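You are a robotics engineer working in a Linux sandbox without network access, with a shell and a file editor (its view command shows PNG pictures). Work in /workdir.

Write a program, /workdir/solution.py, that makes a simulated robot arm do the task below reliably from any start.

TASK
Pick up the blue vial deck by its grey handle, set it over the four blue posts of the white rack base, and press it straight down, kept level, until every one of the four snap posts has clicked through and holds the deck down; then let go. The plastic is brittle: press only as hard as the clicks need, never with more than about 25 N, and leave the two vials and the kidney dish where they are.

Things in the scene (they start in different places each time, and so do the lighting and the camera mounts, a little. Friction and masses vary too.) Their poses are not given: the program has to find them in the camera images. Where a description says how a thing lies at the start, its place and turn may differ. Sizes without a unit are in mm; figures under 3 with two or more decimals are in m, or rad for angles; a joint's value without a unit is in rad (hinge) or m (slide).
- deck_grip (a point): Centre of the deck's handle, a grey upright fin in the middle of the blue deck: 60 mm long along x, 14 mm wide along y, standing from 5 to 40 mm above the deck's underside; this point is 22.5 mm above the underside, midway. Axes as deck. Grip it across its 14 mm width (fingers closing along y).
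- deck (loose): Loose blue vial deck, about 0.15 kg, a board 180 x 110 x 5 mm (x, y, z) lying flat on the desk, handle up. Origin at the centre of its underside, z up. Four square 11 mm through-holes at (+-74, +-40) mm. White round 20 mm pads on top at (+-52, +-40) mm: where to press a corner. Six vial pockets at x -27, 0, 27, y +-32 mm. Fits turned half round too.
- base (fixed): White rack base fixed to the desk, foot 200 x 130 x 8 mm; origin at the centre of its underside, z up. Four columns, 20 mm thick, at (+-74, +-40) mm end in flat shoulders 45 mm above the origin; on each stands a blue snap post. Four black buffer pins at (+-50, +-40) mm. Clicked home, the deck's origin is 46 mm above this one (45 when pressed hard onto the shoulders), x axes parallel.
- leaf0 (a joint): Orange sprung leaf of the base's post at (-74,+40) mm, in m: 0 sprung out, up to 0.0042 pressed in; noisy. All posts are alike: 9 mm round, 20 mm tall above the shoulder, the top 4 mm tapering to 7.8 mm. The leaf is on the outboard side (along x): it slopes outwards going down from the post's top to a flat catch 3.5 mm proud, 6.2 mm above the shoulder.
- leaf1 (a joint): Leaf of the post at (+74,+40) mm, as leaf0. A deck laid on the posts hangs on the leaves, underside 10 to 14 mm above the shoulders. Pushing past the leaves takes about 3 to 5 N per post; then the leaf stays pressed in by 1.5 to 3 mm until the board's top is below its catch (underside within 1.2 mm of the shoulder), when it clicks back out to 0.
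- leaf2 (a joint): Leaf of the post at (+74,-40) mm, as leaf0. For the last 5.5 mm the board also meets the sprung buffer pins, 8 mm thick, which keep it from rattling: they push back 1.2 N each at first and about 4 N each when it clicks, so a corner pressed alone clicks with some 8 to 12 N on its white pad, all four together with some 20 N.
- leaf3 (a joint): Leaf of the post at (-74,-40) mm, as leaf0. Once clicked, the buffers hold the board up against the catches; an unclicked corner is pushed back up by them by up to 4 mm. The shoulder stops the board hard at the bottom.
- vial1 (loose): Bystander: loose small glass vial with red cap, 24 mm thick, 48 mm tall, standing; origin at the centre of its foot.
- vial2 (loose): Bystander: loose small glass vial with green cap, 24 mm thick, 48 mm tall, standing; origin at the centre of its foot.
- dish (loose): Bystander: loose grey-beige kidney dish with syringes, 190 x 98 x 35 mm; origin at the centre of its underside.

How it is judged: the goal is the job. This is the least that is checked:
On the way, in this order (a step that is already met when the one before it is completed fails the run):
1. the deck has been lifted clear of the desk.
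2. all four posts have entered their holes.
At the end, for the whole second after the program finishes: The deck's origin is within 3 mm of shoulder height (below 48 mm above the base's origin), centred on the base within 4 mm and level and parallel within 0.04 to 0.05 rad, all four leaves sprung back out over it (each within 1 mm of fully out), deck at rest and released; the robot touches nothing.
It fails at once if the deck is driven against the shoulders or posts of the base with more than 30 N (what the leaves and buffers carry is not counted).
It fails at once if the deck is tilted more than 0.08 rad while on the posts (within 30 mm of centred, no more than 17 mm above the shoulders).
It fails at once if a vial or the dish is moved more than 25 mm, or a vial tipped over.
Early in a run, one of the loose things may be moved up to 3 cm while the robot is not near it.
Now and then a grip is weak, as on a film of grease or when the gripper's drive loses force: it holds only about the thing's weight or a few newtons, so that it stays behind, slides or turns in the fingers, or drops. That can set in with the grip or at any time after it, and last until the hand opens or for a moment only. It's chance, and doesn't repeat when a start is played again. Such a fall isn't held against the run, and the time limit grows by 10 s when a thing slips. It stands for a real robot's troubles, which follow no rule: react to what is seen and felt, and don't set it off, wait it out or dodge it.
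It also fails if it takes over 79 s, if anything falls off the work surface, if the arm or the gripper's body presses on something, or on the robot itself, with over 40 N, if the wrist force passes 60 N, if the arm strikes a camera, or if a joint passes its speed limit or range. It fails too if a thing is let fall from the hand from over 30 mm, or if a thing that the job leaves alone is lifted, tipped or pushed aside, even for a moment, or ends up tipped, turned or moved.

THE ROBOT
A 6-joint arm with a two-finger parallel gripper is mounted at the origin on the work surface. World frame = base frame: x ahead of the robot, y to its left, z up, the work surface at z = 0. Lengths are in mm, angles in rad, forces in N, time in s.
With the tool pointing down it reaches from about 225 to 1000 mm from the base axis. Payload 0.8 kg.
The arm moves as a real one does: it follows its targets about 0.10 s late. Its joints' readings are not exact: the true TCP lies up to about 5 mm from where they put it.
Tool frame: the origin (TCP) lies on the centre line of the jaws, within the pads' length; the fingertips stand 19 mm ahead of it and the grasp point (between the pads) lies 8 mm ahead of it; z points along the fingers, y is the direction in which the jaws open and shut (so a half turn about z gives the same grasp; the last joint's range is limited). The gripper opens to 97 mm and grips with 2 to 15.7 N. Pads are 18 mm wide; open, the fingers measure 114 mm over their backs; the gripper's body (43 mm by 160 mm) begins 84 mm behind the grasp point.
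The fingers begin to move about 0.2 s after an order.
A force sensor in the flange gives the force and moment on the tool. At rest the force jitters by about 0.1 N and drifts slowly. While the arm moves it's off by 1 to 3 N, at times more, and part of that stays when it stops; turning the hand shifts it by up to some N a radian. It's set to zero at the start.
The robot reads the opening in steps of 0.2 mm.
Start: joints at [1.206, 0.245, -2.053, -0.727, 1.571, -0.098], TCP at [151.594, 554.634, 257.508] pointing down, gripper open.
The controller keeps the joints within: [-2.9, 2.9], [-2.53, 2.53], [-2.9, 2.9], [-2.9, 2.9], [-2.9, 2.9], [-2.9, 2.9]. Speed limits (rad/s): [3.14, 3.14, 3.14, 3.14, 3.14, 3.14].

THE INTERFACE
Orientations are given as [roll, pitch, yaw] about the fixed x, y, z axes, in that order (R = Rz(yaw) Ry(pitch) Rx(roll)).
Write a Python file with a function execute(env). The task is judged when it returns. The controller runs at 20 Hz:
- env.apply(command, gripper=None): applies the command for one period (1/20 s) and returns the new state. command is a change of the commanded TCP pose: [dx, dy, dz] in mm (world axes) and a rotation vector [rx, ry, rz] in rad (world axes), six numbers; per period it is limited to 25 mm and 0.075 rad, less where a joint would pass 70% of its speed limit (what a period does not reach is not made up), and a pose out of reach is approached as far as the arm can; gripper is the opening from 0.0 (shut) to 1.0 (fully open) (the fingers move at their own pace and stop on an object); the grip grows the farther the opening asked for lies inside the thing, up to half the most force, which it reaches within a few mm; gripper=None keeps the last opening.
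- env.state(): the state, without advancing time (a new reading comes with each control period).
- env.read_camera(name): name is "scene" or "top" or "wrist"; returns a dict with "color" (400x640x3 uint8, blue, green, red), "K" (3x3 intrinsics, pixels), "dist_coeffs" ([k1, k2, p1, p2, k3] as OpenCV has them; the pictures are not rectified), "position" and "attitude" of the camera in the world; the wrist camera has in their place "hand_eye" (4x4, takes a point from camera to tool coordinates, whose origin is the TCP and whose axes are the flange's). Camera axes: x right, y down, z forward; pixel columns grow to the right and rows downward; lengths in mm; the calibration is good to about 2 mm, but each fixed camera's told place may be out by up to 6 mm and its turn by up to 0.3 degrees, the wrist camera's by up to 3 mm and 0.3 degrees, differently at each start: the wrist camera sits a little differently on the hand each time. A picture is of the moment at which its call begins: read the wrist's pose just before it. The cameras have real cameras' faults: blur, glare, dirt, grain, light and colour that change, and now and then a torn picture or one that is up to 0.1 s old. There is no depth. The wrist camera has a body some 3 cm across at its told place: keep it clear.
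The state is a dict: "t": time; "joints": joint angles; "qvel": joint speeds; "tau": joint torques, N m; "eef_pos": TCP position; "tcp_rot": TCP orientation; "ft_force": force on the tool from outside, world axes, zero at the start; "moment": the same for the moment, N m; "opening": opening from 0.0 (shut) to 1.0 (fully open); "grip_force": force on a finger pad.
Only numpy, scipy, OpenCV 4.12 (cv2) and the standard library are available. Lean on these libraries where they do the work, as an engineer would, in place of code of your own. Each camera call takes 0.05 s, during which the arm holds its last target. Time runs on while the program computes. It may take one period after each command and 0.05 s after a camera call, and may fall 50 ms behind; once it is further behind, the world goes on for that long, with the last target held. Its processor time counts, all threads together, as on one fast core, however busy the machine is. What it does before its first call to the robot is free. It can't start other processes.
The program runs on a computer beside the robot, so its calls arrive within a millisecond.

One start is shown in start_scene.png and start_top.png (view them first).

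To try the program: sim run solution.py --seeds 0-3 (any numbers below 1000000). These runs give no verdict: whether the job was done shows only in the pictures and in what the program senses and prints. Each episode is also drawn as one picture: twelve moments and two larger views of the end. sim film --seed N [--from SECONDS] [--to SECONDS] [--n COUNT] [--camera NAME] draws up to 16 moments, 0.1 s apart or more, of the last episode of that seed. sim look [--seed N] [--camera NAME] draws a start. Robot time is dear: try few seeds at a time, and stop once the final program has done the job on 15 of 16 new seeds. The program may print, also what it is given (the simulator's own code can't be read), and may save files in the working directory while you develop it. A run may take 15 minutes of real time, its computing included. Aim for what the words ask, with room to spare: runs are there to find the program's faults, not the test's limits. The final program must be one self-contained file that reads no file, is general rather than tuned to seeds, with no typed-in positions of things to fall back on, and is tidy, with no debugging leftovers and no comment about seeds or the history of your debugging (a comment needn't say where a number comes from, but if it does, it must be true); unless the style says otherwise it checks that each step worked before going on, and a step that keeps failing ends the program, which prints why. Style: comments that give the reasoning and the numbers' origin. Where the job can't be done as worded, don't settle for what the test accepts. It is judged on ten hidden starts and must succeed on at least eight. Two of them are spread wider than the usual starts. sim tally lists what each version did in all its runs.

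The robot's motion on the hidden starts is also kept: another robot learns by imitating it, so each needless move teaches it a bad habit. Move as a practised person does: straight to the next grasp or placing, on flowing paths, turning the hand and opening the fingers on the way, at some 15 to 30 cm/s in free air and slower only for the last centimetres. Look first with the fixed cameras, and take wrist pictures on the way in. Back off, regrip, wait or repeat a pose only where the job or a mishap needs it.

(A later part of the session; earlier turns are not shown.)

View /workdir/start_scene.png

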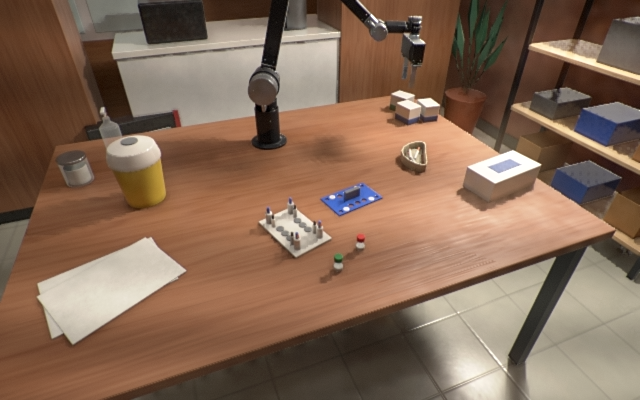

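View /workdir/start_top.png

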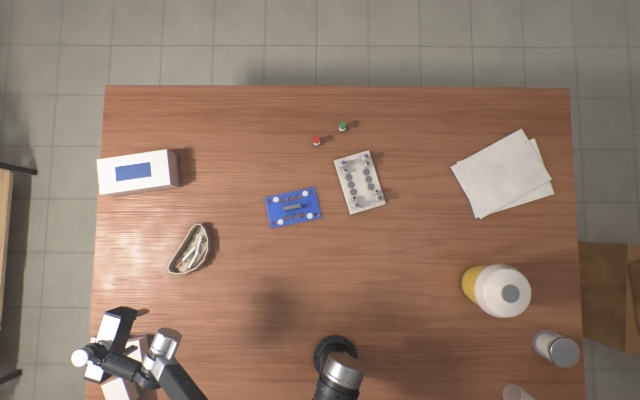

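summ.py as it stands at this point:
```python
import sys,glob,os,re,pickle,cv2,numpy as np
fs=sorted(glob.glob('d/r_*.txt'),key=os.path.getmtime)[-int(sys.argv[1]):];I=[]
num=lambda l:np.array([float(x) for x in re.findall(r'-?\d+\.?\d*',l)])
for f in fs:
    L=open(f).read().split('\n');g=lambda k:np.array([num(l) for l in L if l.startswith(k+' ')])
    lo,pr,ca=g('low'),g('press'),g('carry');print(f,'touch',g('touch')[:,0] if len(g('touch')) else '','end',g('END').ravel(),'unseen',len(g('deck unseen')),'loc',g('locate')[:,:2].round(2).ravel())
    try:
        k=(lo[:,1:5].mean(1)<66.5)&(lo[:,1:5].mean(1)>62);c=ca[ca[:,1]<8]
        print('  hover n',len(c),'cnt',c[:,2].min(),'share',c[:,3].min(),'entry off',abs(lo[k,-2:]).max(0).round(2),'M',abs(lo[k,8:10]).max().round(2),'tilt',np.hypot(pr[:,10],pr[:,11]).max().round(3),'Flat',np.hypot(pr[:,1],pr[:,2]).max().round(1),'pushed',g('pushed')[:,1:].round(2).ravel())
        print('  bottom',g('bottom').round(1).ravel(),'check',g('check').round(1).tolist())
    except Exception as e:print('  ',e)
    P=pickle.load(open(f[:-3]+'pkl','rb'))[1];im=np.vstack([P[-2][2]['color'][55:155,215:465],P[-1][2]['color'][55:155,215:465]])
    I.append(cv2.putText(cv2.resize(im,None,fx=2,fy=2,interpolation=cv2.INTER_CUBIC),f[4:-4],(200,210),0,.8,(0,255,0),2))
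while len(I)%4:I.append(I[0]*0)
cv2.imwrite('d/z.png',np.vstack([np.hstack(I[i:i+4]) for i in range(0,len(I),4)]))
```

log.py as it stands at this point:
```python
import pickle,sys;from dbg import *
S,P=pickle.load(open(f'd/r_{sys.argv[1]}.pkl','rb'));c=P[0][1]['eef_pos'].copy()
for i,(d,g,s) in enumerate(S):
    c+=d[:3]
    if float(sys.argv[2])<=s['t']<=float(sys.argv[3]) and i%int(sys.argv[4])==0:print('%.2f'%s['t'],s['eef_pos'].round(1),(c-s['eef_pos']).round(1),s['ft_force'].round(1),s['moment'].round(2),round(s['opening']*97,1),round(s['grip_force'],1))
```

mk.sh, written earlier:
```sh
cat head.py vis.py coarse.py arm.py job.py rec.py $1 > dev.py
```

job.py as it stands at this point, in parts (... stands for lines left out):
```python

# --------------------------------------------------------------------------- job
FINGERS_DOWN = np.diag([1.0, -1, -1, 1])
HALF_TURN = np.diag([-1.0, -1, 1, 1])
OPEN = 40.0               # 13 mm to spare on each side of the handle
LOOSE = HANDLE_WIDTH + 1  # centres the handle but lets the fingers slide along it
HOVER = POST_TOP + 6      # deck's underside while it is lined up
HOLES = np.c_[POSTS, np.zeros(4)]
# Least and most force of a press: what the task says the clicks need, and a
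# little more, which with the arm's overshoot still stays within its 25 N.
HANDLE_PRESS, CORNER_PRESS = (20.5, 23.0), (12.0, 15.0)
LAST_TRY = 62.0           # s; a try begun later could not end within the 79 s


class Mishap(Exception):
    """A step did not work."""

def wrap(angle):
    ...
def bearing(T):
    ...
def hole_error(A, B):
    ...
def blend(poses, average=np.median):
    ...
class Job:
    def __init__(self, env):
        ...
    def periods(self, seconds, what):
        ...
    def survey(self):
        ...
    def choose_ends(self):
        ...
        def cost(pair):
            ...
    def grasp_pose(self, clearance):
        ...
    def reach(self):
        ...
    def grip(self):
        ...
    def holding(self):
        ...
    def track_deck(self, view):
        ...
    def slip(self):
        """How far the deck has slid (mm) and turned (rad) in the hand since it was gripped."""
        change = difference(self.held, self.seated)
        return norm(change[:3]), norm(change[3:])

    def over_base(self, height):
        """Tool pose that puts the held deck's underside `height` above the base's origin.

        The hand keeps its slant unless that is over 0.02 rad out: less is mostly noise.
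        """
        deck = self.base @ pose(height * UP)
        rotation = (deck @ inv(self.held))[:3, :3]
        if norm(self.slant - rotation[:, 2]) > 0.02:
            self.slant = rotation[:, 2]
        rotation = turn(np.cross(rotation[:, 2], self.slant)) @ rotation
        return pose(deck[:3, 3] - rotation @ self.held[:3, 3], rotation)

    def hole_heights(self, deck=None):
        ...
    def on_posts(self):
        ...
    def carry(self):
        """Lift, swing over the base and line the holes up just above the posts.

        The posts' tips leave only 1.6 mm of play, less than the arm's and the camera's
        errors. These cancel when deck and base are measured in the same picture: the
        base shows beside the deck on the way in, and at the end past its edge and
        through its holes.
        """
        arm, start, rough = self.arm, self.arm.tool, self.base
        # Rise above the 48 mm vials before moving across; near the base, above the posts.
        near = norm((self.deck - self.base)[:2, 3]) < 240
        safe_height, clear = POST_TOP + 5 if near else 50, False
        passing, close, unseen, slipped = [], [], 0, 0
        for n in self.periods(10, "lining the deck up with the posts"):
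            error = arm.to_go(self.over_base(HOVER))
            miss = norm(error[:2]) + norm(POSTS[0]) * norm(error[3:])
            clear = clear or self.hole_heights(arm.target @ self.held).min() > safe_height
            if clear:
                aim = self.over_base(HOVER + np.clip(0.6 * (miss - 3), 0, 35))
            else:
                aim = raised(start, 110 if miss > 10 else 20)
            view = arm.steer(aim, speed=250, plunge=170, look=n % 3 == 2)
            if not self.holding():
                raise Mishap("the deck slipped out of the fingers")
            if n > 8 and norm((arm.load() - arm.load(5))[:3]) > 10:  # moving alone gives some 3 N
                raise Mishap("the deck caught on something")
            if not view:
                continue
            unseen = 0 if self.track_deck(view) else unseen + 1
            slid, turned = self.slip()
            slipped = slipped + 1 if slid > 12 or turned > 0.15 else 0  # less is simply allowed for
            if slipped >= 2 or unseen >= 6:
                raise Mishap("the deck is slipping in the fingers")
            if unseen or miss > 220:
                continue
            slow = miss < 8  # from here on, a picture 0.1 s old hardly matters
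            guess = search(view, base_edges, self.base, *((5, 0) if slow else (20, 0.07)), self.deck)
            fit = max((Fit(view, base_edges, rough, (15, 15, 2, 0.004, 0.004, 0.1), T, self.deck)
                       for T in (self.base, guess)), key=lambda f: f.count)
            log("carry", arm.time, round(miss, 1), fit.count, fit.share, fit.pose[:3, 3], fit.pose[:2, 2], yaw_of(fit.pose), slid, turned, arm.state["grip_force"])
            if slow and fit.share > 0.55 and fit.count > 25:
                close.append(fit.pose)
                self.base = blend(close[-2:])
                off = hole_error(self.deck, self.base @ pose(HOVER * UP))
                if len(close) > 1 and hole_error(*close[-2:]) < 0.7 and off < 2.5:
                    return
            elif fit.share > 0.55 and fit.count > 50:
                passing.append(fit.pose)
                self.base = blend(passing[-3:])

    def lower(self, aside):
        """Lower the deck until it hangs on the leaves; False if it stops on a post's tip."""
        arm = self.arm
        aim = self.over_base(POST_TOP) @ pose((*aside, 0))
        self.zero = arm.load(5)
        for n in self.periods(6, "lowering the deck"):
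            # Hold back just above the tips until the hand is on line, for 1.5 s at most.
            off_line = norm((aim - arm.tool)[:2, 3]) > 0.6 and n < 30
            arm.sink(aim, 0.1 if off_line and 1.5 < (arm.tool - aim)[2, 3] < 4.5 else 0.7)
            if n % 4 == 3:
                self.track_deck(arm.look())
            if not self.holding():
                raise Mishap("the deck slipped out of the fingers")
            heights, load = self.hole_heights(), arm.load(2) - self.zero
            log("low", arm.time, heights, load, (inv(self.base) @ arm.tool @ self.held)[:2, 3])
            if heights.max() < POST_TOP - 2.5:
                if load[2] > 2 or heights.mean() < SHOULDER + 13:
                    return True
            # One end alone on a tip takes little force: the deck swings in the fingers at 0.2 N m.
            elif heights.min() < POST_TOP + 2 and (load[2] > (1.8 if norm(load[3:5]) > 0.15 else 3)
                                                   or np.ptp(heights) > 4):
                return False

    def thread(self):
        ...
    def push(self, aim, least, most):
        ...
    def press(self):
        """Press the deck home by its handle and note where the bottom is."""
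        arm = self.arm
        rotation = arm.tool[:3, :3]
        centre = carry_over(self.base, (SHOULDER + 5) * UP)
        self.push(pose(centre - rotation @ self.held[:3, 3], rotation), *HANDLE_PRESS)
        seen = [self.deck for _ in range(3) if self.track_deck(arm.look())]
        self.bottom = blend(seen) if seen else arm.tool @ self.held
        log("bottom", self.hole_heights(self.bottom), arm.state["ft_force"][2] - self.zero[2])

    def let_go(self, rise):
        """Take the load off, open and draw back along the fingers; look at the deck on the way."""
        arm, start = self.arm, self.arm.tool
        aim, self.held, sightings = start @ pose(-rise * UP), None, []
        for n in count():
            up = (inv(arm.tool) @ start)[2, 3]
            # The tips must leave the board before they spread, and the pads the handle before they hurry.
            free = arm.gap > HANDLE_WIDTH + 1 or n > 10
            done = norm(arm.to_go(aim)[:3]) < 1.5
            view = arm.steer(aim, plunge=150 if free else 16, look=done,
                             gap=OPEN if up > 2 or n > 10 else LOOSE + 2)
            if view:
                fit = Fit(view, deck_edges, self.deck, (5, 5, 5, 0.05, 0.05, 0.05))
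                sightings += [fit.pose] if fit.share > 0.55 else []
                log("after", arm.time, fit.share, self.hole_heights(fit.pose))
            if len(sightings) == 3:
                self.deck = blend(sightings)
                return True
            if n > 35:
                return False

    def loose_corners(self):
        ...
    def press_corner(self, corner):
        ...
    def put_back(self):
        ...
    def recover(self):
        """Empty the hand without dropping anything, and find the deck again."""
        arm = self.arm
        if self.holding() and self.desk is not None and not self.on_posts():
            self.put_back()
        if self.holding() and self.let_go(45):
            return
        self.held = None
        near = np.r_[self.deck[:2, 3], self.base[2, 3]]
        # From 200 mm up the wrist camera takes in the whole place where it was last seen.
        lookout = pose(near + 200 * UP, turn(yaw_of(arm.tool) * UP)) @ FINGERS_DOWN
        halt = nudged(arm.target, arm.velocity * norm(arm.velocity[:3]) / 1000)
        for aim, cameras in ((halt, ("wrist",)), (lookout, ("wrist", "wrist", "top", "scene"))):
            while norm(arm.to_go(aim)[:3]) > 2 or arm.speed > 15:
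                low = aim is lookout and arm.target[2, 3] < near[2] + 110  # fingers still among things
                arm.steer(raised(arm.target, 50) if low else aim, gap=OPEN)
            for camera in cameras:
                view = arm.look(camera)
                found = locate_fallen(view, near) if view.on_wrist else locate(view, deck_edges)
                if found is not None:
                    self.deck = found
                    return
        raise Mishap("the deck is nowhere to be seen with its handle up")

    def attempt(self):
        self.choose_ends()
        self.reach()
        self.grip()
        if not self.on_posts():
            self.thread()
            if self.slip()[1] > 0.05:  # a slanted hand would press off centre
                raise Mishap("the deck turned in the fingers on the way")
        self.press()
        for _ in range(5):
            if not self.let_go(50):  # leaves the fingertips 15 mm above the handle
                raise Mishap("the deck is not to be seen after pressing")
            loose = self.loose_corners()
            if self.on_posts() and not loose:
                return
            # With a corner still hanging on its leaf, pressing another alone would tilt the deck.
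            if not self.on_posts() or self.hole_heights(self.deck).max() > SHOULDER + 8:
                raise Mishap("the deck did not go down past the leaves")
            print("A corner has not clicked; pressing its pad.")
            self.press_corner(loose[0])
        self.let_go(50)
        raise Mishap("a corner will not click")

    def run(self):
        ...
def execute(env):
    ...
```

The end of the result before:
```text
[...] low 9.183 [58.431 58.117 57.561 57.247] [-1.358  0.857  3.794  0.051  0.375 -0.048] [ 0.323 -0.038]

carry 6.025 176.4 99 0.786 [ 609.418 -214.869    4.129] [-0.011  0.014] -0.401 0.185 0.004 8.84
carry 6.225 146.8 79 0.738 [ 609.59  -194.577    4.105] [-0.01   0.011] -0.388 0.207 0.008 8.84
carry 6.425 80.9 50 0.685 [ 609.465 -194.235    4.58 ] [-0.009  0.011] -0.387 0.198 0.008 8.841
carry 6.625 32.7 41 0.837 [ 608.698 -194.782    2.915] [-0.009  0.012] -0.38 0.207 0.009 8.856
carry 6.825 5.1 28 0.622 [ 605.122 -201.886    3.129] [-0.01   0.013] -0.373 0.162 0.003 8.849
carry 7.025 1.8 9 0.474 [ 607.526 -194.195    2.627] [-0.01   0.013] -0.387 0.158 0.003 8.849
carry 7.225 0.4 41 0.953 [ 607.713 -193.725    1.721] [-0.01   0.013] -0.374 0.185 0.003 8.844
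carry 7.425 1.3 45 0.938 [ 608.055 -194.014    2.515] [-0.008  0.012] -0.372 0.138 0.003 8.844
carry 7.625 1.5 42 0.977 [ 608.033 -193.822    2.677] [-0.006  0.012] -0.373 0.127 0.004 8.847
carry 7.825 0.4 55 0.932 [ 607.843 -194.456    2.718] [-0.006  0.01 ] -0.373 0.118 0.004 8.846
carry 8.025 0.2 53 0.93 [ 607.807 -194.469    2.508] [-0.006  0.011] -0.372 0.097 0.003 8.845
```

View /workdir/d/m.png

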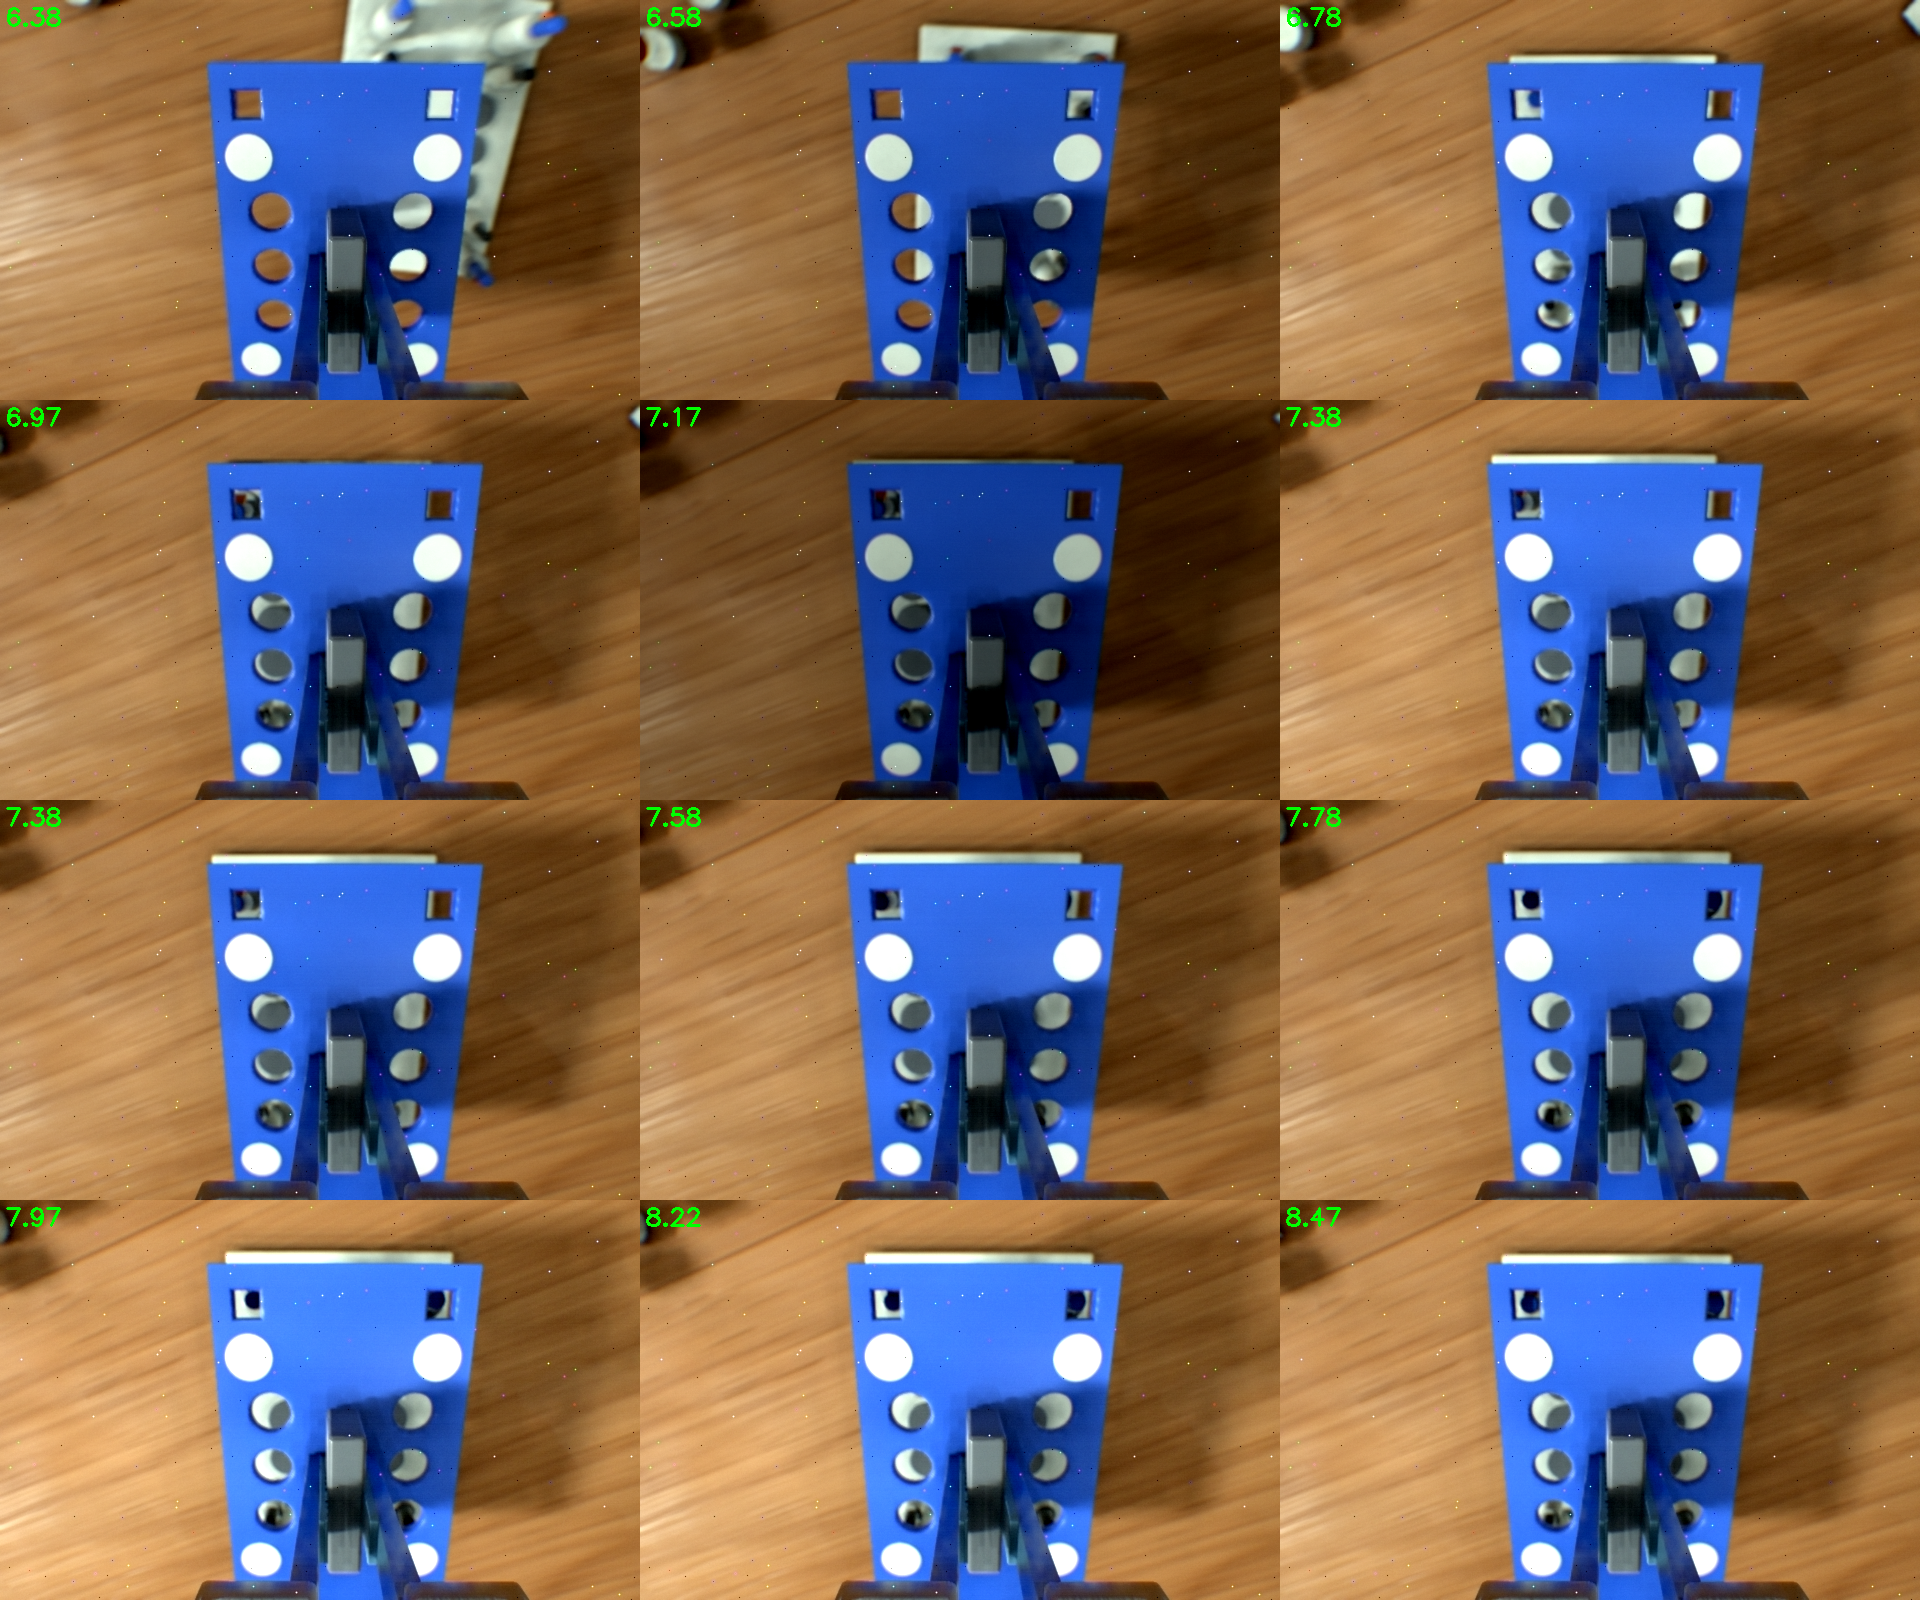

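```bash
cd /workdir; python3 - <<'E'
s=open('job.py').read()
def rep(a,b):
    global s
    assert s.count(a)==1,a
    s=s.replace(a,b)
a=s.index("            if slow and fit.share");b=s.index("    def lower(")
s=s[:a]+'''            if fit.share < 0.55 or fit.count < (25 if miss < 25 else 45):
                continue
            sightings.append(fit.pose)
            self.base = blend(sightings[-3:])  # the median drops a late or torn picture
            close = close + 1 if miss < 8 else 0
            if close >= 2 and hole_error(*sightings[-2:]) < 0.7:
                self.base = blend(sightings[-2:])
                off = hole_error(self.deck, self.base @ pose(HOVER * UP))
                if off < (1.5 if close < 4 else 2.5):  # the wrist puts the rest right
                    return

'''+s[b:]
rep("            slow = miss < 8  # from here on, a picture 0.1 s old hardly matters\n","")
rep("*((5, 0) if slow else (20, 0.07))","*((8, 0) if close else (20, 0.07))")
rep("passing, close, unseen, slipped = [], [], 0, 0","sightings, close, unseen, slipped = [], 0, 0, 0")
rep("""rotation = arm.tool[:3, :3]
        centre = carry_over(self.base, (SHOULDER + 5) * UP)
        self.push(pose(centre - rotation @ self.held[:3, 3], rotation), *HANDLE_PRESS)""","self.push(self.over_base(SHOULDER + 5), *HANDLE_PRESS)")
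rep("""        self.zero = arm.load(5)
""","""        arm.offset[:2] = (arm.tool - aim)[:2, 3]  # rests the big joints, which else break loose later
        self.zero, at_start = arm.load(5), self.hole_heights()
""")
rep("np.ptp(heights) > 4","np.ptp(heights - at_start) > 4")
rep("over 0.02 rad","over 0.015 rad");rep("2]) > 0.02:","2]) > 0.015:")
rep("(20.5, 23.0)","(20.5, 22.5)")
a=s.index("        aim, self.held, sightings =");b=s.index("            if view:\n                fit = Fit(view, deck_edges, self.deck, (5")
s=s[:a]+'''        aim, self.held, sightings = start @ pose(-rise * UP), None, []
        if loaded:  # evenly in all axes, or the hand lurches sideways; 2 mm allow for the spring-back
            relief = arm.to_go(raised(start, 2.0)) / 7
            for _ in range(7):
                arm.step(relief)
        for n in count():
            # Gently until the pads have left the handle, so as not to tug at the catches.
            free = arm.gap > LOOSE or n > 10
            done = norm(arm.to_go(aim)[:3]) < 1.0
            view = arm.steer(aim, plunge=150 if free else 5, gap=OPEN, look=done)
'''+s[b:]
rep("def let_go(self, rise):","def let_go(self, loaded=True):")
rep("start @ pose(-rise * UP)","start @ pose(-RETREAT * UP)")
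rep("self.let_go(45)","self.let_go(loaded=self.on_posts())")
rep("self.let_go(50):  # leaves the fingertips 15 mm above the handle","self.let_go():")
rep("self.let_go(50)","self.let_go()")
rep("HOLES = np","RETREAT = 50.0            # leaves the fingertips 15 mm above the handle\nHOLES = np")
open('job.py','w').write(s)
E
cat > f_under.py <<'E'
HANDLE_PRESS=(14.,14.5)
E
cat > f_off.py <<'E'
_lo=Job.lower;_n=[0]
def _lower(s,a):
    _n[0]+=1
    if _n[0]==1: s.base=s.base@pose((0,1.6,0),turn(-.02*UP))
    return _lo(s,a)
Job.lower=_lower
E
cat > f_drop.py <<'E'
_st=Arm.send;_j=[];_i=Job.__init__;_d=[0]
def _init(s,e):_i(s,e);_j.append(s)
Job.__init__=_init
def _send(s,c,gap=None):
    j=_j[0]
    if _d[0] or (j.desk is not None and norm((s.tool-j.base)[:2,3])<DIST):
        _d[0]+=1
        if _d[0]<=3:gap=20
        if _d[0]==4:gap=0
    _st(s,c,gap)
Arm.send=_send
E
sh mk.sh f_under.py; sim run dev.py --seeds 5 | grep -v drawn; grep -E '^(pushed|bottom|check)' $(ls -t d/r_*.txt|head -1)
sh mk.sh f_off.py; sim run dev.py --seeds 7 | grep -v drawn; grep -E '^(low|carry)' $(ls -t d/r_*.txt|head -1)|head -50
sh mk.sh f_drop.py; echo DIST=130 >> dev.py; sim run dev.py --seeds 8;  grep -E '^(fallen|reach|seated|deck|locate)' $(ls -t d/r_*.txt|head -1); python3 summ.py 3
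```

```text
seed 5: ran (17.92 s, 0.32 s of it while the program computed)
  peaks (forces smoothed over 0.04 s; joint_speed as a share of its limit): {'wrist_N': 17.53, 'joint_speed': 0.21}
  printed:
    Done: the deck is held down at all four posts.
    /workdir/d/r_27290.pkl
1 run
pushed 13.6 14.916 0.639
bottom [45.083 45.466 48.581 48.965] 15.52
check [46.032 46.099 47.48  47.548] [ 0.949  0.632 -1.101 -1.417]
seed 7: ran (19.62 s, 0.33 s of it while the program computed)
  peaks (forces smoothed over 0.04 s; joint_speed as a share of its limit): {'wrist_N': 23.75, 'joint_speed': 0.29}
  printed:
    The deck stopped on a post's tip; lining it up again.
    Done: the deck is held down at all four posts.
    /workdir/d/r_14616.pkl
1 run
carry 7.742 210.6 109 0.596 [457.23  245.62    2.474] [-0.004  0.012] -0.205 0.162 0.007 9.007
carry 7.942 154.8 121 0.644 [459.318 245.631   4.817] [-0.015  0.008] -0.207 0.194 0.008 9.007
carry 8.142 100.9 87 0.707 [458.71  248.49    2.343] [-0.008  0.015] -0.203 0.192 0.007 9.003
carry 8.342 49.4 70 0.814 [459.286 248.372   3.385] [-0.006  0.014] -0.2 0.193 0.008 9.009
carry 8.542 16.3 0 0.0 [459.286 248.372   3.385] [-0.008  0.014] -0.203 0.189 0.006 9.007
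carry 8.742 1.9 29 0.806 [459.033 250.739   1.688] [-0.003  0.018] -0.228 0.149 0.001 9.003
carry 8.942 0.3 45 0.804 [459.48  248.024   3.262] [-0.004  0.017] -0.213 0.138 0.002 9.005
carry 9.142 0.7 51 0.864 [459.622 247.93    3.015] [-0.004  0.017] -0.216 0.156 0.009 9.005
low 9.192 [71.561 70.635 71.057 70.131] [ 0.04   0.174 -0.135  0.002 -0.009  0.001] [ 0.035 -0.571]
low 9.242 [71.595 70.729 71.092 70.225] [-0.142 -0.13  -0.035 -0.     0.003  0.001] [ 0.121 -0.273]
low 9.292 [71.827 70.947 71.221 70.341] [-0.291 -0.426 -0.013  0.002 -0.001 -0.002] [0.356 0.202]
low 9.392 [69.934 69.688 69.91  69.663] [-0.135 -0.459  0.027  0.006 -0.01  -0.004] [0.024 0.157]
low 9.442 [69.035 68.863 69.185 69.014] [-0.334 -0.583  0.15   0.005 -0.006 -0.005] [-0.179  0.012]
low 9.492 [68.431 68.294 68.627 68.49 ] [-0.579 -0.345  0.675  0.007  0.001  0.001] [-0.197 -0.032]
low 9.542 [67.992 67.841 68.086 67.936] [-0.411  0.136  0.719  0.012  0.     0.004] [0.013 0.052]
low 9.642 [66.9   66.618 66.76  66.479] [-0.38   0.581  0.381  0.017 -0.006  0.002] [0.324 0.231]
low 9.692 [66.429 66.167 66.253 65.991] [-0.269  0.153  1.353  0.013  0.012  0.005] [0.42 0.21]
low 9.742 [66.085 65.829 65.876 65.62 ] [-0.299 -0.76   2.388 -0.006  0.048  0.014] [0.494 0.225]
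low 9.792 [65.637 65.39  65.411 65.164] [-0.204 -0.969  2.515 -0.027  0.072  0.027] [0.564 0.238]
low 9.892 [62.154 61.833 66.7   66.38 ] [ 0.226 -1.048  2.995 -0.025  0.077  0.027] [0.121 0.228]
carry 10.092 3.1 45 0.776 [459.652 247.93    1.316] [-0.003  0.015] -0.211 0.538 0.039 10.588
carry 10.292 2.3 48 0.873 [459.857 247.85    3.433] [-0.003  0.015] -0.213 0.344 0.035 8.865
carry 10.492 0.3 19 0.905 [459.652 248.096   2.996] [-0.004  0.016] -0.219 0.42 0.037 8.869
carry 10.692 0.1 50 0.926 [459.211 248.281   3.68 ] [-0.001  0.015] -0.22 0.378 0.037 8.869
carry 10.892 0.1 43 0.754 [459.564 247.654   3.362] [-0.002  0.015] -0.211 0.384 0.037 8.87
carry 11.092 0.0 50 0.877 [459.399 248.08    3.45 ] [-0.002  0.015] -0.216 0.366 0.036 8.87
carry 11.292 0.2 51 0.911 [459.256 248.396   3.379] [-0.002  0.015] -0.217 0.372 0.036 8.87
low 11.342 [69.789 70.115 70.314 70.641] [ 0.242 -0.355  0.196 -0.006  0.    -0.004] [-0.321 -0.18 ]
low 11.392 [69.798 70.121 70.323 70.646] [ 0.553 -0.371 -0.001 -0.015 -0.007 -0.011] [-0.425 -0.055]
low 11.442 [69.786 70.106 70.312 70.632] [ 0.423 -0.537 -0.093 -0.012 -0.005 -0.016] [-0.531  0.075]
low 11.542 [68.907 69.307 69.378 69.778] [ 0.351 -0.569 -0.021 -0.009  0.006 -0.015] [-0.216  0.206]
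low 11.592 [68.276 68.69  68.726 69.14 ] [ 0.224 -0.71  -0.103 -0.014  0.013 -0.014] [-0.141  0.215]
low 11.642 [67.78  68.2   68.163 68.584] [ 0.145 -0.721  0.335 -0.012  0.001 -0.013] [0.004 0.245]
low 11.692 [67.182 67.613 67.502 67.934] [ 0.033 -0.291  0.532 -0.005 -0.002 -0.006] [0.146 0.26 ]
low 11.792 [65.624 66.157 65.938 66.472] [-0.304 -0.556  0.248 -0.007  0.001 -0.003] [0.275 0.22 ]
low 11.842 [64.986 65.551 65.346 65.911] [-0.315 -0.614 -0.055 -0.003  0.007 -0.004] [0.247 0.177]
low 11.892 [64.579 65.147 64.928 65.496] [-0.512 -0.003 -0.33  -0.001  0.016  0.002] [0.297 0.196]
low 11.942 [64.084 64.655 64.426 64.998] [-0.474  0.07  -0.245 -0.004  0.015  0.001] [0.343 0.22 ]
low 12.042 [62.743 63.308 63.172 63.737] [ 0.083 -0.042 -0.179 -0.005  0.008 -0.003] [0.307 0.206]
low 12.092 [61.953 62.57  62.519 63.135] [ 0.126 -0.12   0.016 -0.008  0.004 -0.004] [-0.056 -0.038]
low 12.142 [61.36  62.006 62.    62.646] [-0.119 -0.174  0.107 -0.008  0.006 -0.004] [-0.313 -0.212]
low 12.192 [60.841 61.484 61.475 62.119] [ 0.088 -0.228  0.178 -0.006  0.002 -0.001] [-0.355 -0.229]
low 12.292 [59.738 60.348 60.191 60.801] [ 0.426 -0.226  0.344 -0.008 -0.028 -0.006] [-0.089 -0.036]
low 12.342 [59.266 59.869 59.687 60.29 ] [ 0.463 -0.084  0.405 -0.018 -0.107 -0.018] [-0.001  0.014]
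low 12.392 [58.975 59.549 59.337 59.911] [ 0.041 -0.204  1.079 -0.019 -0.12  -0.02 ] [0.107 0.117]
low 12.442 [58.646 59.183 58.936 59.473] [-0.645 -0.349  2.12   0.006 -0.026 -0.005] [0.241 0.252]
seed 8: ran (20.38 s, 0.28 s of it while the program computed)
  peaks (forces smoothed over 0.04 s; joint_speed as a share of its limit): {'wrist_N': 28.28, 'joint_speed': 0.31}
  printed:
    At 7.1 s: the deck slipped out of the fingers.
    Done: the deck is held down at all four posts.
    /workdir/d/r_46837.pkl
seed 8 drawn, picture: /workdir/pics/film_18_8.png
1 run
locate deck_edges 0.941 0.984 [545.085  66.076  -0.   ] -1.097
locate base_edges 0.921 1.0 [ 519.061 -199.975   -0.   ] 0.228
reach 2.2 170 0.983 [564.114  73.306   5.1  ] 2.044
reach 2.45 219 1.0 [564.256  72.299   4.708] 2.043
reach 2.7 187 0.989 [564.563  71.49    4.438] 2.046
reach 2.95 185 0.995 [564.384  71.147   4.431] 2.048
reach 3.2 184 0.995 [564.347  71.131   0.288] 2.049
seated [ 0.05  -1.365 22.99 ] 14.007 8.708
fallen 266 0.967 [516.326 -88.604  30.767] 0.284
reach 7.758 259 0.945 [515.538 -88.036  30.085] 0.528
reach 8.075 276 0.986 [513.285 -80.406  30.836] 0.541
reach 8.325 276 0.965 [516.705 -86.966  30.9  ] 0.536
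reach 8.625 202 0.957 [517.629 -84.813  24.921] 0.535
reach 8.875 177 0.983 [516.003 -86.929  29.671] 0.531
reach 9.125 170 0.983 [513.425 -89.299  20.281] 0.529
seated [-1.406 -1.59  22.747] 14.007 10.303
d/r_27290.txt touch [5.35] end [15.3] unseen 0 loc [0.93 0.98 0.92 1.  ]
  hover n 3 cnt 43.0 share 0.93 entry off [0.34 0.3 ] M 0.04 tilt 0.046 Flat 3.5 pushed [14.92  0.64]
  bottom [45.1 45.5 48.6 49.  15.5] check [[46.0, 46.1, 47.5, 47.5, 0.9, 0.6, -1.1, -1.4]]
d/r_14616.txt touch [5.592] end [16.992] unseen 0 loc [0.93 0.99 0.9  1.  ]
  hover n 10 cnt 19.0 share 0.754 entry off [0.56 0.24] M 0.08 tilt 0.019 Flat 6.2 pushed [22.28  0.14]
  bottom [46.7 46.6 46.9 46.8 24.2] check [[48.0, 47.2, 47.3, 46.5, 1.3, 0.5, 0.5, -0.4]]
d/r_46837.txt touch [4.45  9.875] end [17.775] unseen 0 loc [0.94 0.98 0.92 1.  ]
  hover n 4 cnt 38.0 share 0.877 entry off [0.4  0.19] M 0.01 tilt 0.008 Flat 3.4 pushed [21.52  0.24]
  bottom [45.6 46.3 46.4 47.1 23. ] check [[46.5, 47.9, 46.5, 47.9, 0.9, 1.6, 0.1, 0.8]]
```

View /workdir/d/z.png

View /workdir/pics/film_18_8.png

```bash
cd /workdir; python3 log.py 46837 8.9 10.6 2; python3 log.py 46837 15.9 17.8 2; grep -E '^(press|after)' d/r_27290.txt d/r_14616.txt -h
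```

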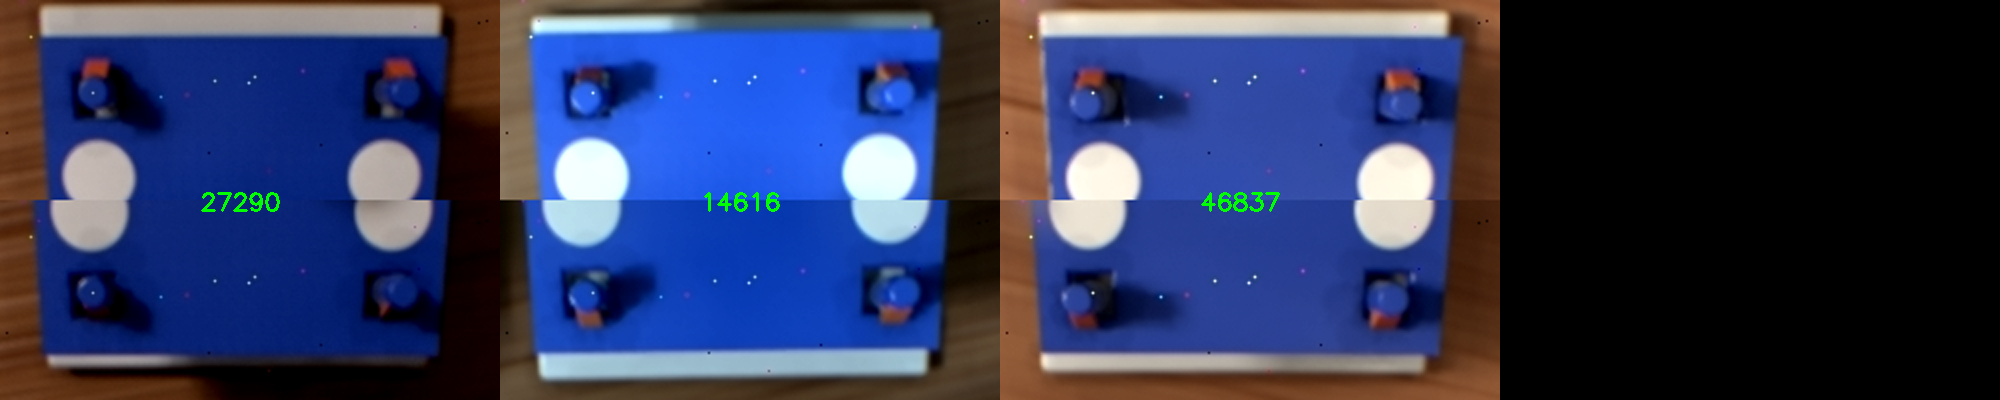

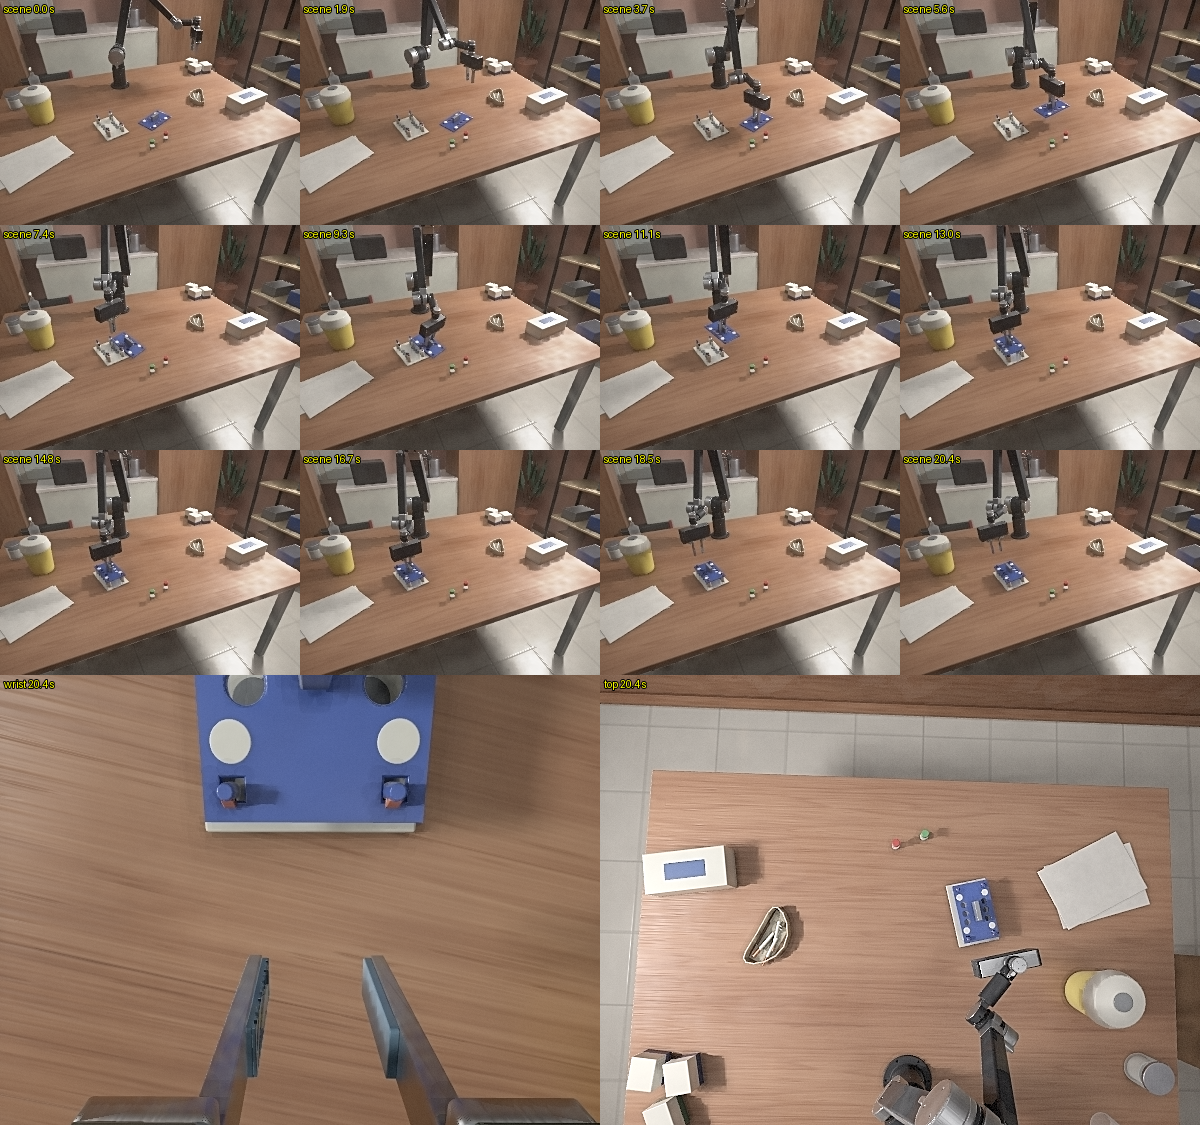

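```text
8.97 [534.2 -72.4  91.5] [ -5.6  -6.4 -13.9] [-1.   6.   1.8] [ 0.05 -0.09 -0.1 ] 39.9 0.0
9.07 [531.3 -75.9  79. ] [ -5.8  -5.6 -14.2] [-2.6  5.3  3. ] [ 0.06 -0.07 -0.09] 39.9 0.0
9.22 [527.1 -79.2  63.7] [-3.5 -3.5 -8.2] [-2.4  6.3  1.8] [ 0.05 -0.08 -0.1 ] 39.9 0.0
9.32 [524.8 -80.9  56.6] [-1.6 -2.  -3.1] [-2.2  6.1  2. ] [ 0.05 -0.08 -0.1 ] 39.9 0.0
9.43 [523.7 -81.9  54.1] [-0.8 -1.3 -1.5] [-2.6  6.8  1.5] [ 0.05 -0.08 -0.11] 36.8 0.0
9.53 [523.7 -82.6  53.8] [-1.  -0.7 -2. ] [-3.2  7.1  1.9] [ 0.05 -0.09 -0.11] 24.0 0.0
9.62 [523.3 -83.   53.1] [-0.9 -0.3 -2. ] [-2.4  6.7  1.7] [ 0.04 -0.09 -0.11] 16.1 0.0
9.72 [522.9 -83.2  52.3] [-0.8 -0.2 -2. ] [-2.3  6.1  2.6] [ 0.02 -0.1  -0.09] 15.2 0.1
9.82 [522.6 -83.2  51.4] [-0.8 -0.2 -2. ] [-1.5  5.9  3.6] [-0.02 -0.08 -0.08] 15.0 0.5
9.93 [522.6 -83.2  50.7] [-0.4  0.2  0.2] [-1.9  6.4  4.9] [-0.01 -0.01 -0.08] 15.0 2.5
10.03 [522.6 -83.2  50.7] [-0.4  0.1  0.2] [-1.8  6.   5.2] [-0.05 -0.02 -0.07] 15.0 2.5
10.12 [522.3 -83.   50.5] [-0.1 -0.1  0.4] [-2.3  6.6  6.2] [ 0.03 -0.04 -0.15] 14.0 10.2
10.28 [522.1 -82.9  50.4] [-0.6 -0.7  2.1] [-0.6  6.5  7.1] [ 0.06 -0.29 -0.11] 14.0 10.4
10.38 [520.5 -82.9  51.6] [-3.8 -3.9 13.3] [-0.5  6.9  0.6] [ 0.04 -0.23 -0.04] 14.0 8.3
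10.53 [512.9 -86.4  67.1] [-2.  -4.4 20.2] [-2.7  6.8 -1.5] [ 0.11 -0.19 -0.1 ] 14.0 8.6
15.97 [ 524.2 -197.6   72.6] [-3.6  0.7 -5.2] [-3.3 11.  19.9] [ 0.33  0.   -0.15] 14.0 12.7
16.23 [ 524.2 -197.6   72.6] [-3.1  0.6 -4.4] [-4.7 11.5 21.6] [ 0.43  0.29 -0.15] 14.0 13.7
16.32 [ 524.2 -197.5   72.6] [-2.1  0.6 -2.7] [-5.1 10.8 21.3] [ 0.33  0.34 -0.12] 14.0 13.5
16.43 [ 524.2 -197.5   72.6] [-1.1  0.5 -1. ] [-5.8 10.3 20.4] [ 0.24  0.41 -0.11] 14.0 13.3
16.52 [ 524.3 -197.5   72.6] [-0.   0.4  0.6] [-6.  10.2 20.1] [ 0.16  0.45 -0.09] 14.0 13.2
16.62 [ 524.3 -197.5   72.6] [-0.1  0.4  1.1] [-6.   9.6 20. ] [ 0.12  0.47 -0.08] 14.0 13.1
16.73 [ 524.3 -197.5   72.6] [-0.1  0.4  1.6] [-5.9  9.7 20.1] [ 0.11  0.46 -0.08] 14.0 13.1
16.82 [ 524.1 -194.9   72.4] [ 0.1 -2.2  4.1] [-13.1  20.7  25.4] [ 2.26  1.81 -0.2 ] 21.3 12.5
16.93 [ 523.2 -193.2   74.1] [ 1.  -4.1 12.4] [-2.8 13.9  6.3] [ 0.95 -0.09 -0.08] 34.0 3.1
17.02 [ 520.4 -193.4   80.9] [ 3.8 -4.  19.3] [-3.   8.7  0.5] [ 0.04 -0.03 -0.11] 39.3 0.0
17.12 [ 519.4 -193.    93.7] [ 4.9 -4.5 17.3] [-2.9  9.6  0.4] [-0.   -0.01 -0.11] 39.9 0.0
17.23 [ 520.4 -193.5  105.7] [ 4.  -4.  11.9] [-3.8  7.9  1.1] [-0.02 -0.01 -0.11] 39.9 0.0
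17.32 [ 522.6 -194.7  115. ] [ 1.8 -2.8  5.4] [-3.2  8.   0.7] [-0.02 -0.02 -0.11] 39.9 0.0
17.43 [ 523.8 -195.3  119.3] [ 0.8 -2.5  2.4] [-3.   7.8  0.4] [-0.02 -0.02 -0.11] 39.9 0.0
17.52 [ 524.4 -195.7  121.2] [ 0.4 -2.7  1.4] [-3.4  7.9 -0.4] [-0.01 -0.02 -0.12] 39.9 0.0
17.73 [ 524.9 -197.1  122.9] [-0.2 -1.7 -0.1] [-3.7  8.4 -0.6] [-0.01 -0.02 -0.11] 39.9 0.0
press 10.2 [-0.929  0.114  7.662  0.099  0.29   0.015] [ 0.49   0.31  56.315 -0.004  0.006  0.001] 24.715
press 10.55 [-0.404  1.385 10.171  0.231  0.184 -0.023] [ 0.538  0.244 55.76   0.002  0.002 -0.001] 24.8
press 10.9 [-0.607  0.401 11.828  0.115  0.231 -0.004] [ 0.651  0.088 55.109 -0.005  0.005  0.   ] 24.716
press 11.25 [-0.902  0.135 11.938  0.053  0.295 -0.001] [ 0.71   0.11  54.482 -0.006  0.005  0.   ] 24.703
press 11.6 [-1.291 -0.057 12.493  0.033  0.356 -0.001] [ 0.793  0.157 53.897 -0.006  0.005  0.   ] 24.709
press 11.95 [-1.737 -0.014 13.246  0.04   0.42   0.022] [ 0.871  0.172 53.36  -0.006  0.006  0.   ] 24.698
press 12.3 [ 0.839 -0.804  9.523 -0.063  0.111  0.056] [ 0.257 -0.024 51.58  -0.004  0.033  0.001] 24.677
press 12.65 [-0.581 -0.743 10.849 -0.047  0.322  0.062] [ 0.341  0.075 50.801 -0.007  0.039  0.001] 24.675
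press 13.0 [-2.405  0.186 12.258  0.072  0.647  0.12 ] [-0.038  0.157 49.88  -0.007  0.045  0.002] 24.656
press 13.35 [-3.446  0.401  9.086  0.199  0.543 -0.009] [-1.255  0.107 48.083 -0.006  0.032  0.001] 24.751
after 15.1 0.859 [46.008 46.237 47.256 47.485]
after 15.2 0.837 [46.083 46.05  47.564 47.531]
after 15.3 0.863 [46.029 46.097 47.482 47.55 ]
press 12.792 [-0.752  0.881 10.574  0.074  0.143  0.044] [ 0.575  0.641 57.014 -0.001  0.003  0.001] 22.713
press 13.142 [-0.396  1.527 12.627  0.233 -0.037  0.023] [ 0.422  0.246 55.801 -0.008  0.004  0.   ] 22.578
press 13.492 [ 1.089  0.701  7.598  0.01  -0.195  0.066] [ 0.104 -0.655 53.438 -0.019  0.001 -0.001] 22.596
press 13.842 [-1.425 -1.967  9.452 -0.204  0.226  0.048] [ 0.347 -0.453 50.819 -0.011 -0.005 -0.002] 22.52
press 14.192 [ 0.254 -2.116 10.366 -0.381 -0.023  0.   ] [ 0.586 -0.073 49.075 -0.01  -0.007 -0.004] 22.583
press 14.542 [ 0.413 -3.115 15.184 -0.514 -0.242 -0.112] [ 0.9    0.161 48.147 -0.008 -0.008 -0.005] 22.582
press 14.892 [ 2.368 -3.409 17.969 -0.487 -0.431 -0.012] [ 0.683  0.231 47.374 -0.007 -0.002 -0.004] 22.546
press 15.242 [ 0.071 -6.181 22.28  -0.796 -0.035 -0.002] [ 0.685  0.281 46.779  0.     0.001 -0.004] 22.509
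after 16.792 0.846 [48.067 47.222 47.285 46.439]
after 16.892 0.849 [48.006 47.114 47.367 46.475]
after 16.992 0.87 [48.013 47.166 47.346 46.499]
```

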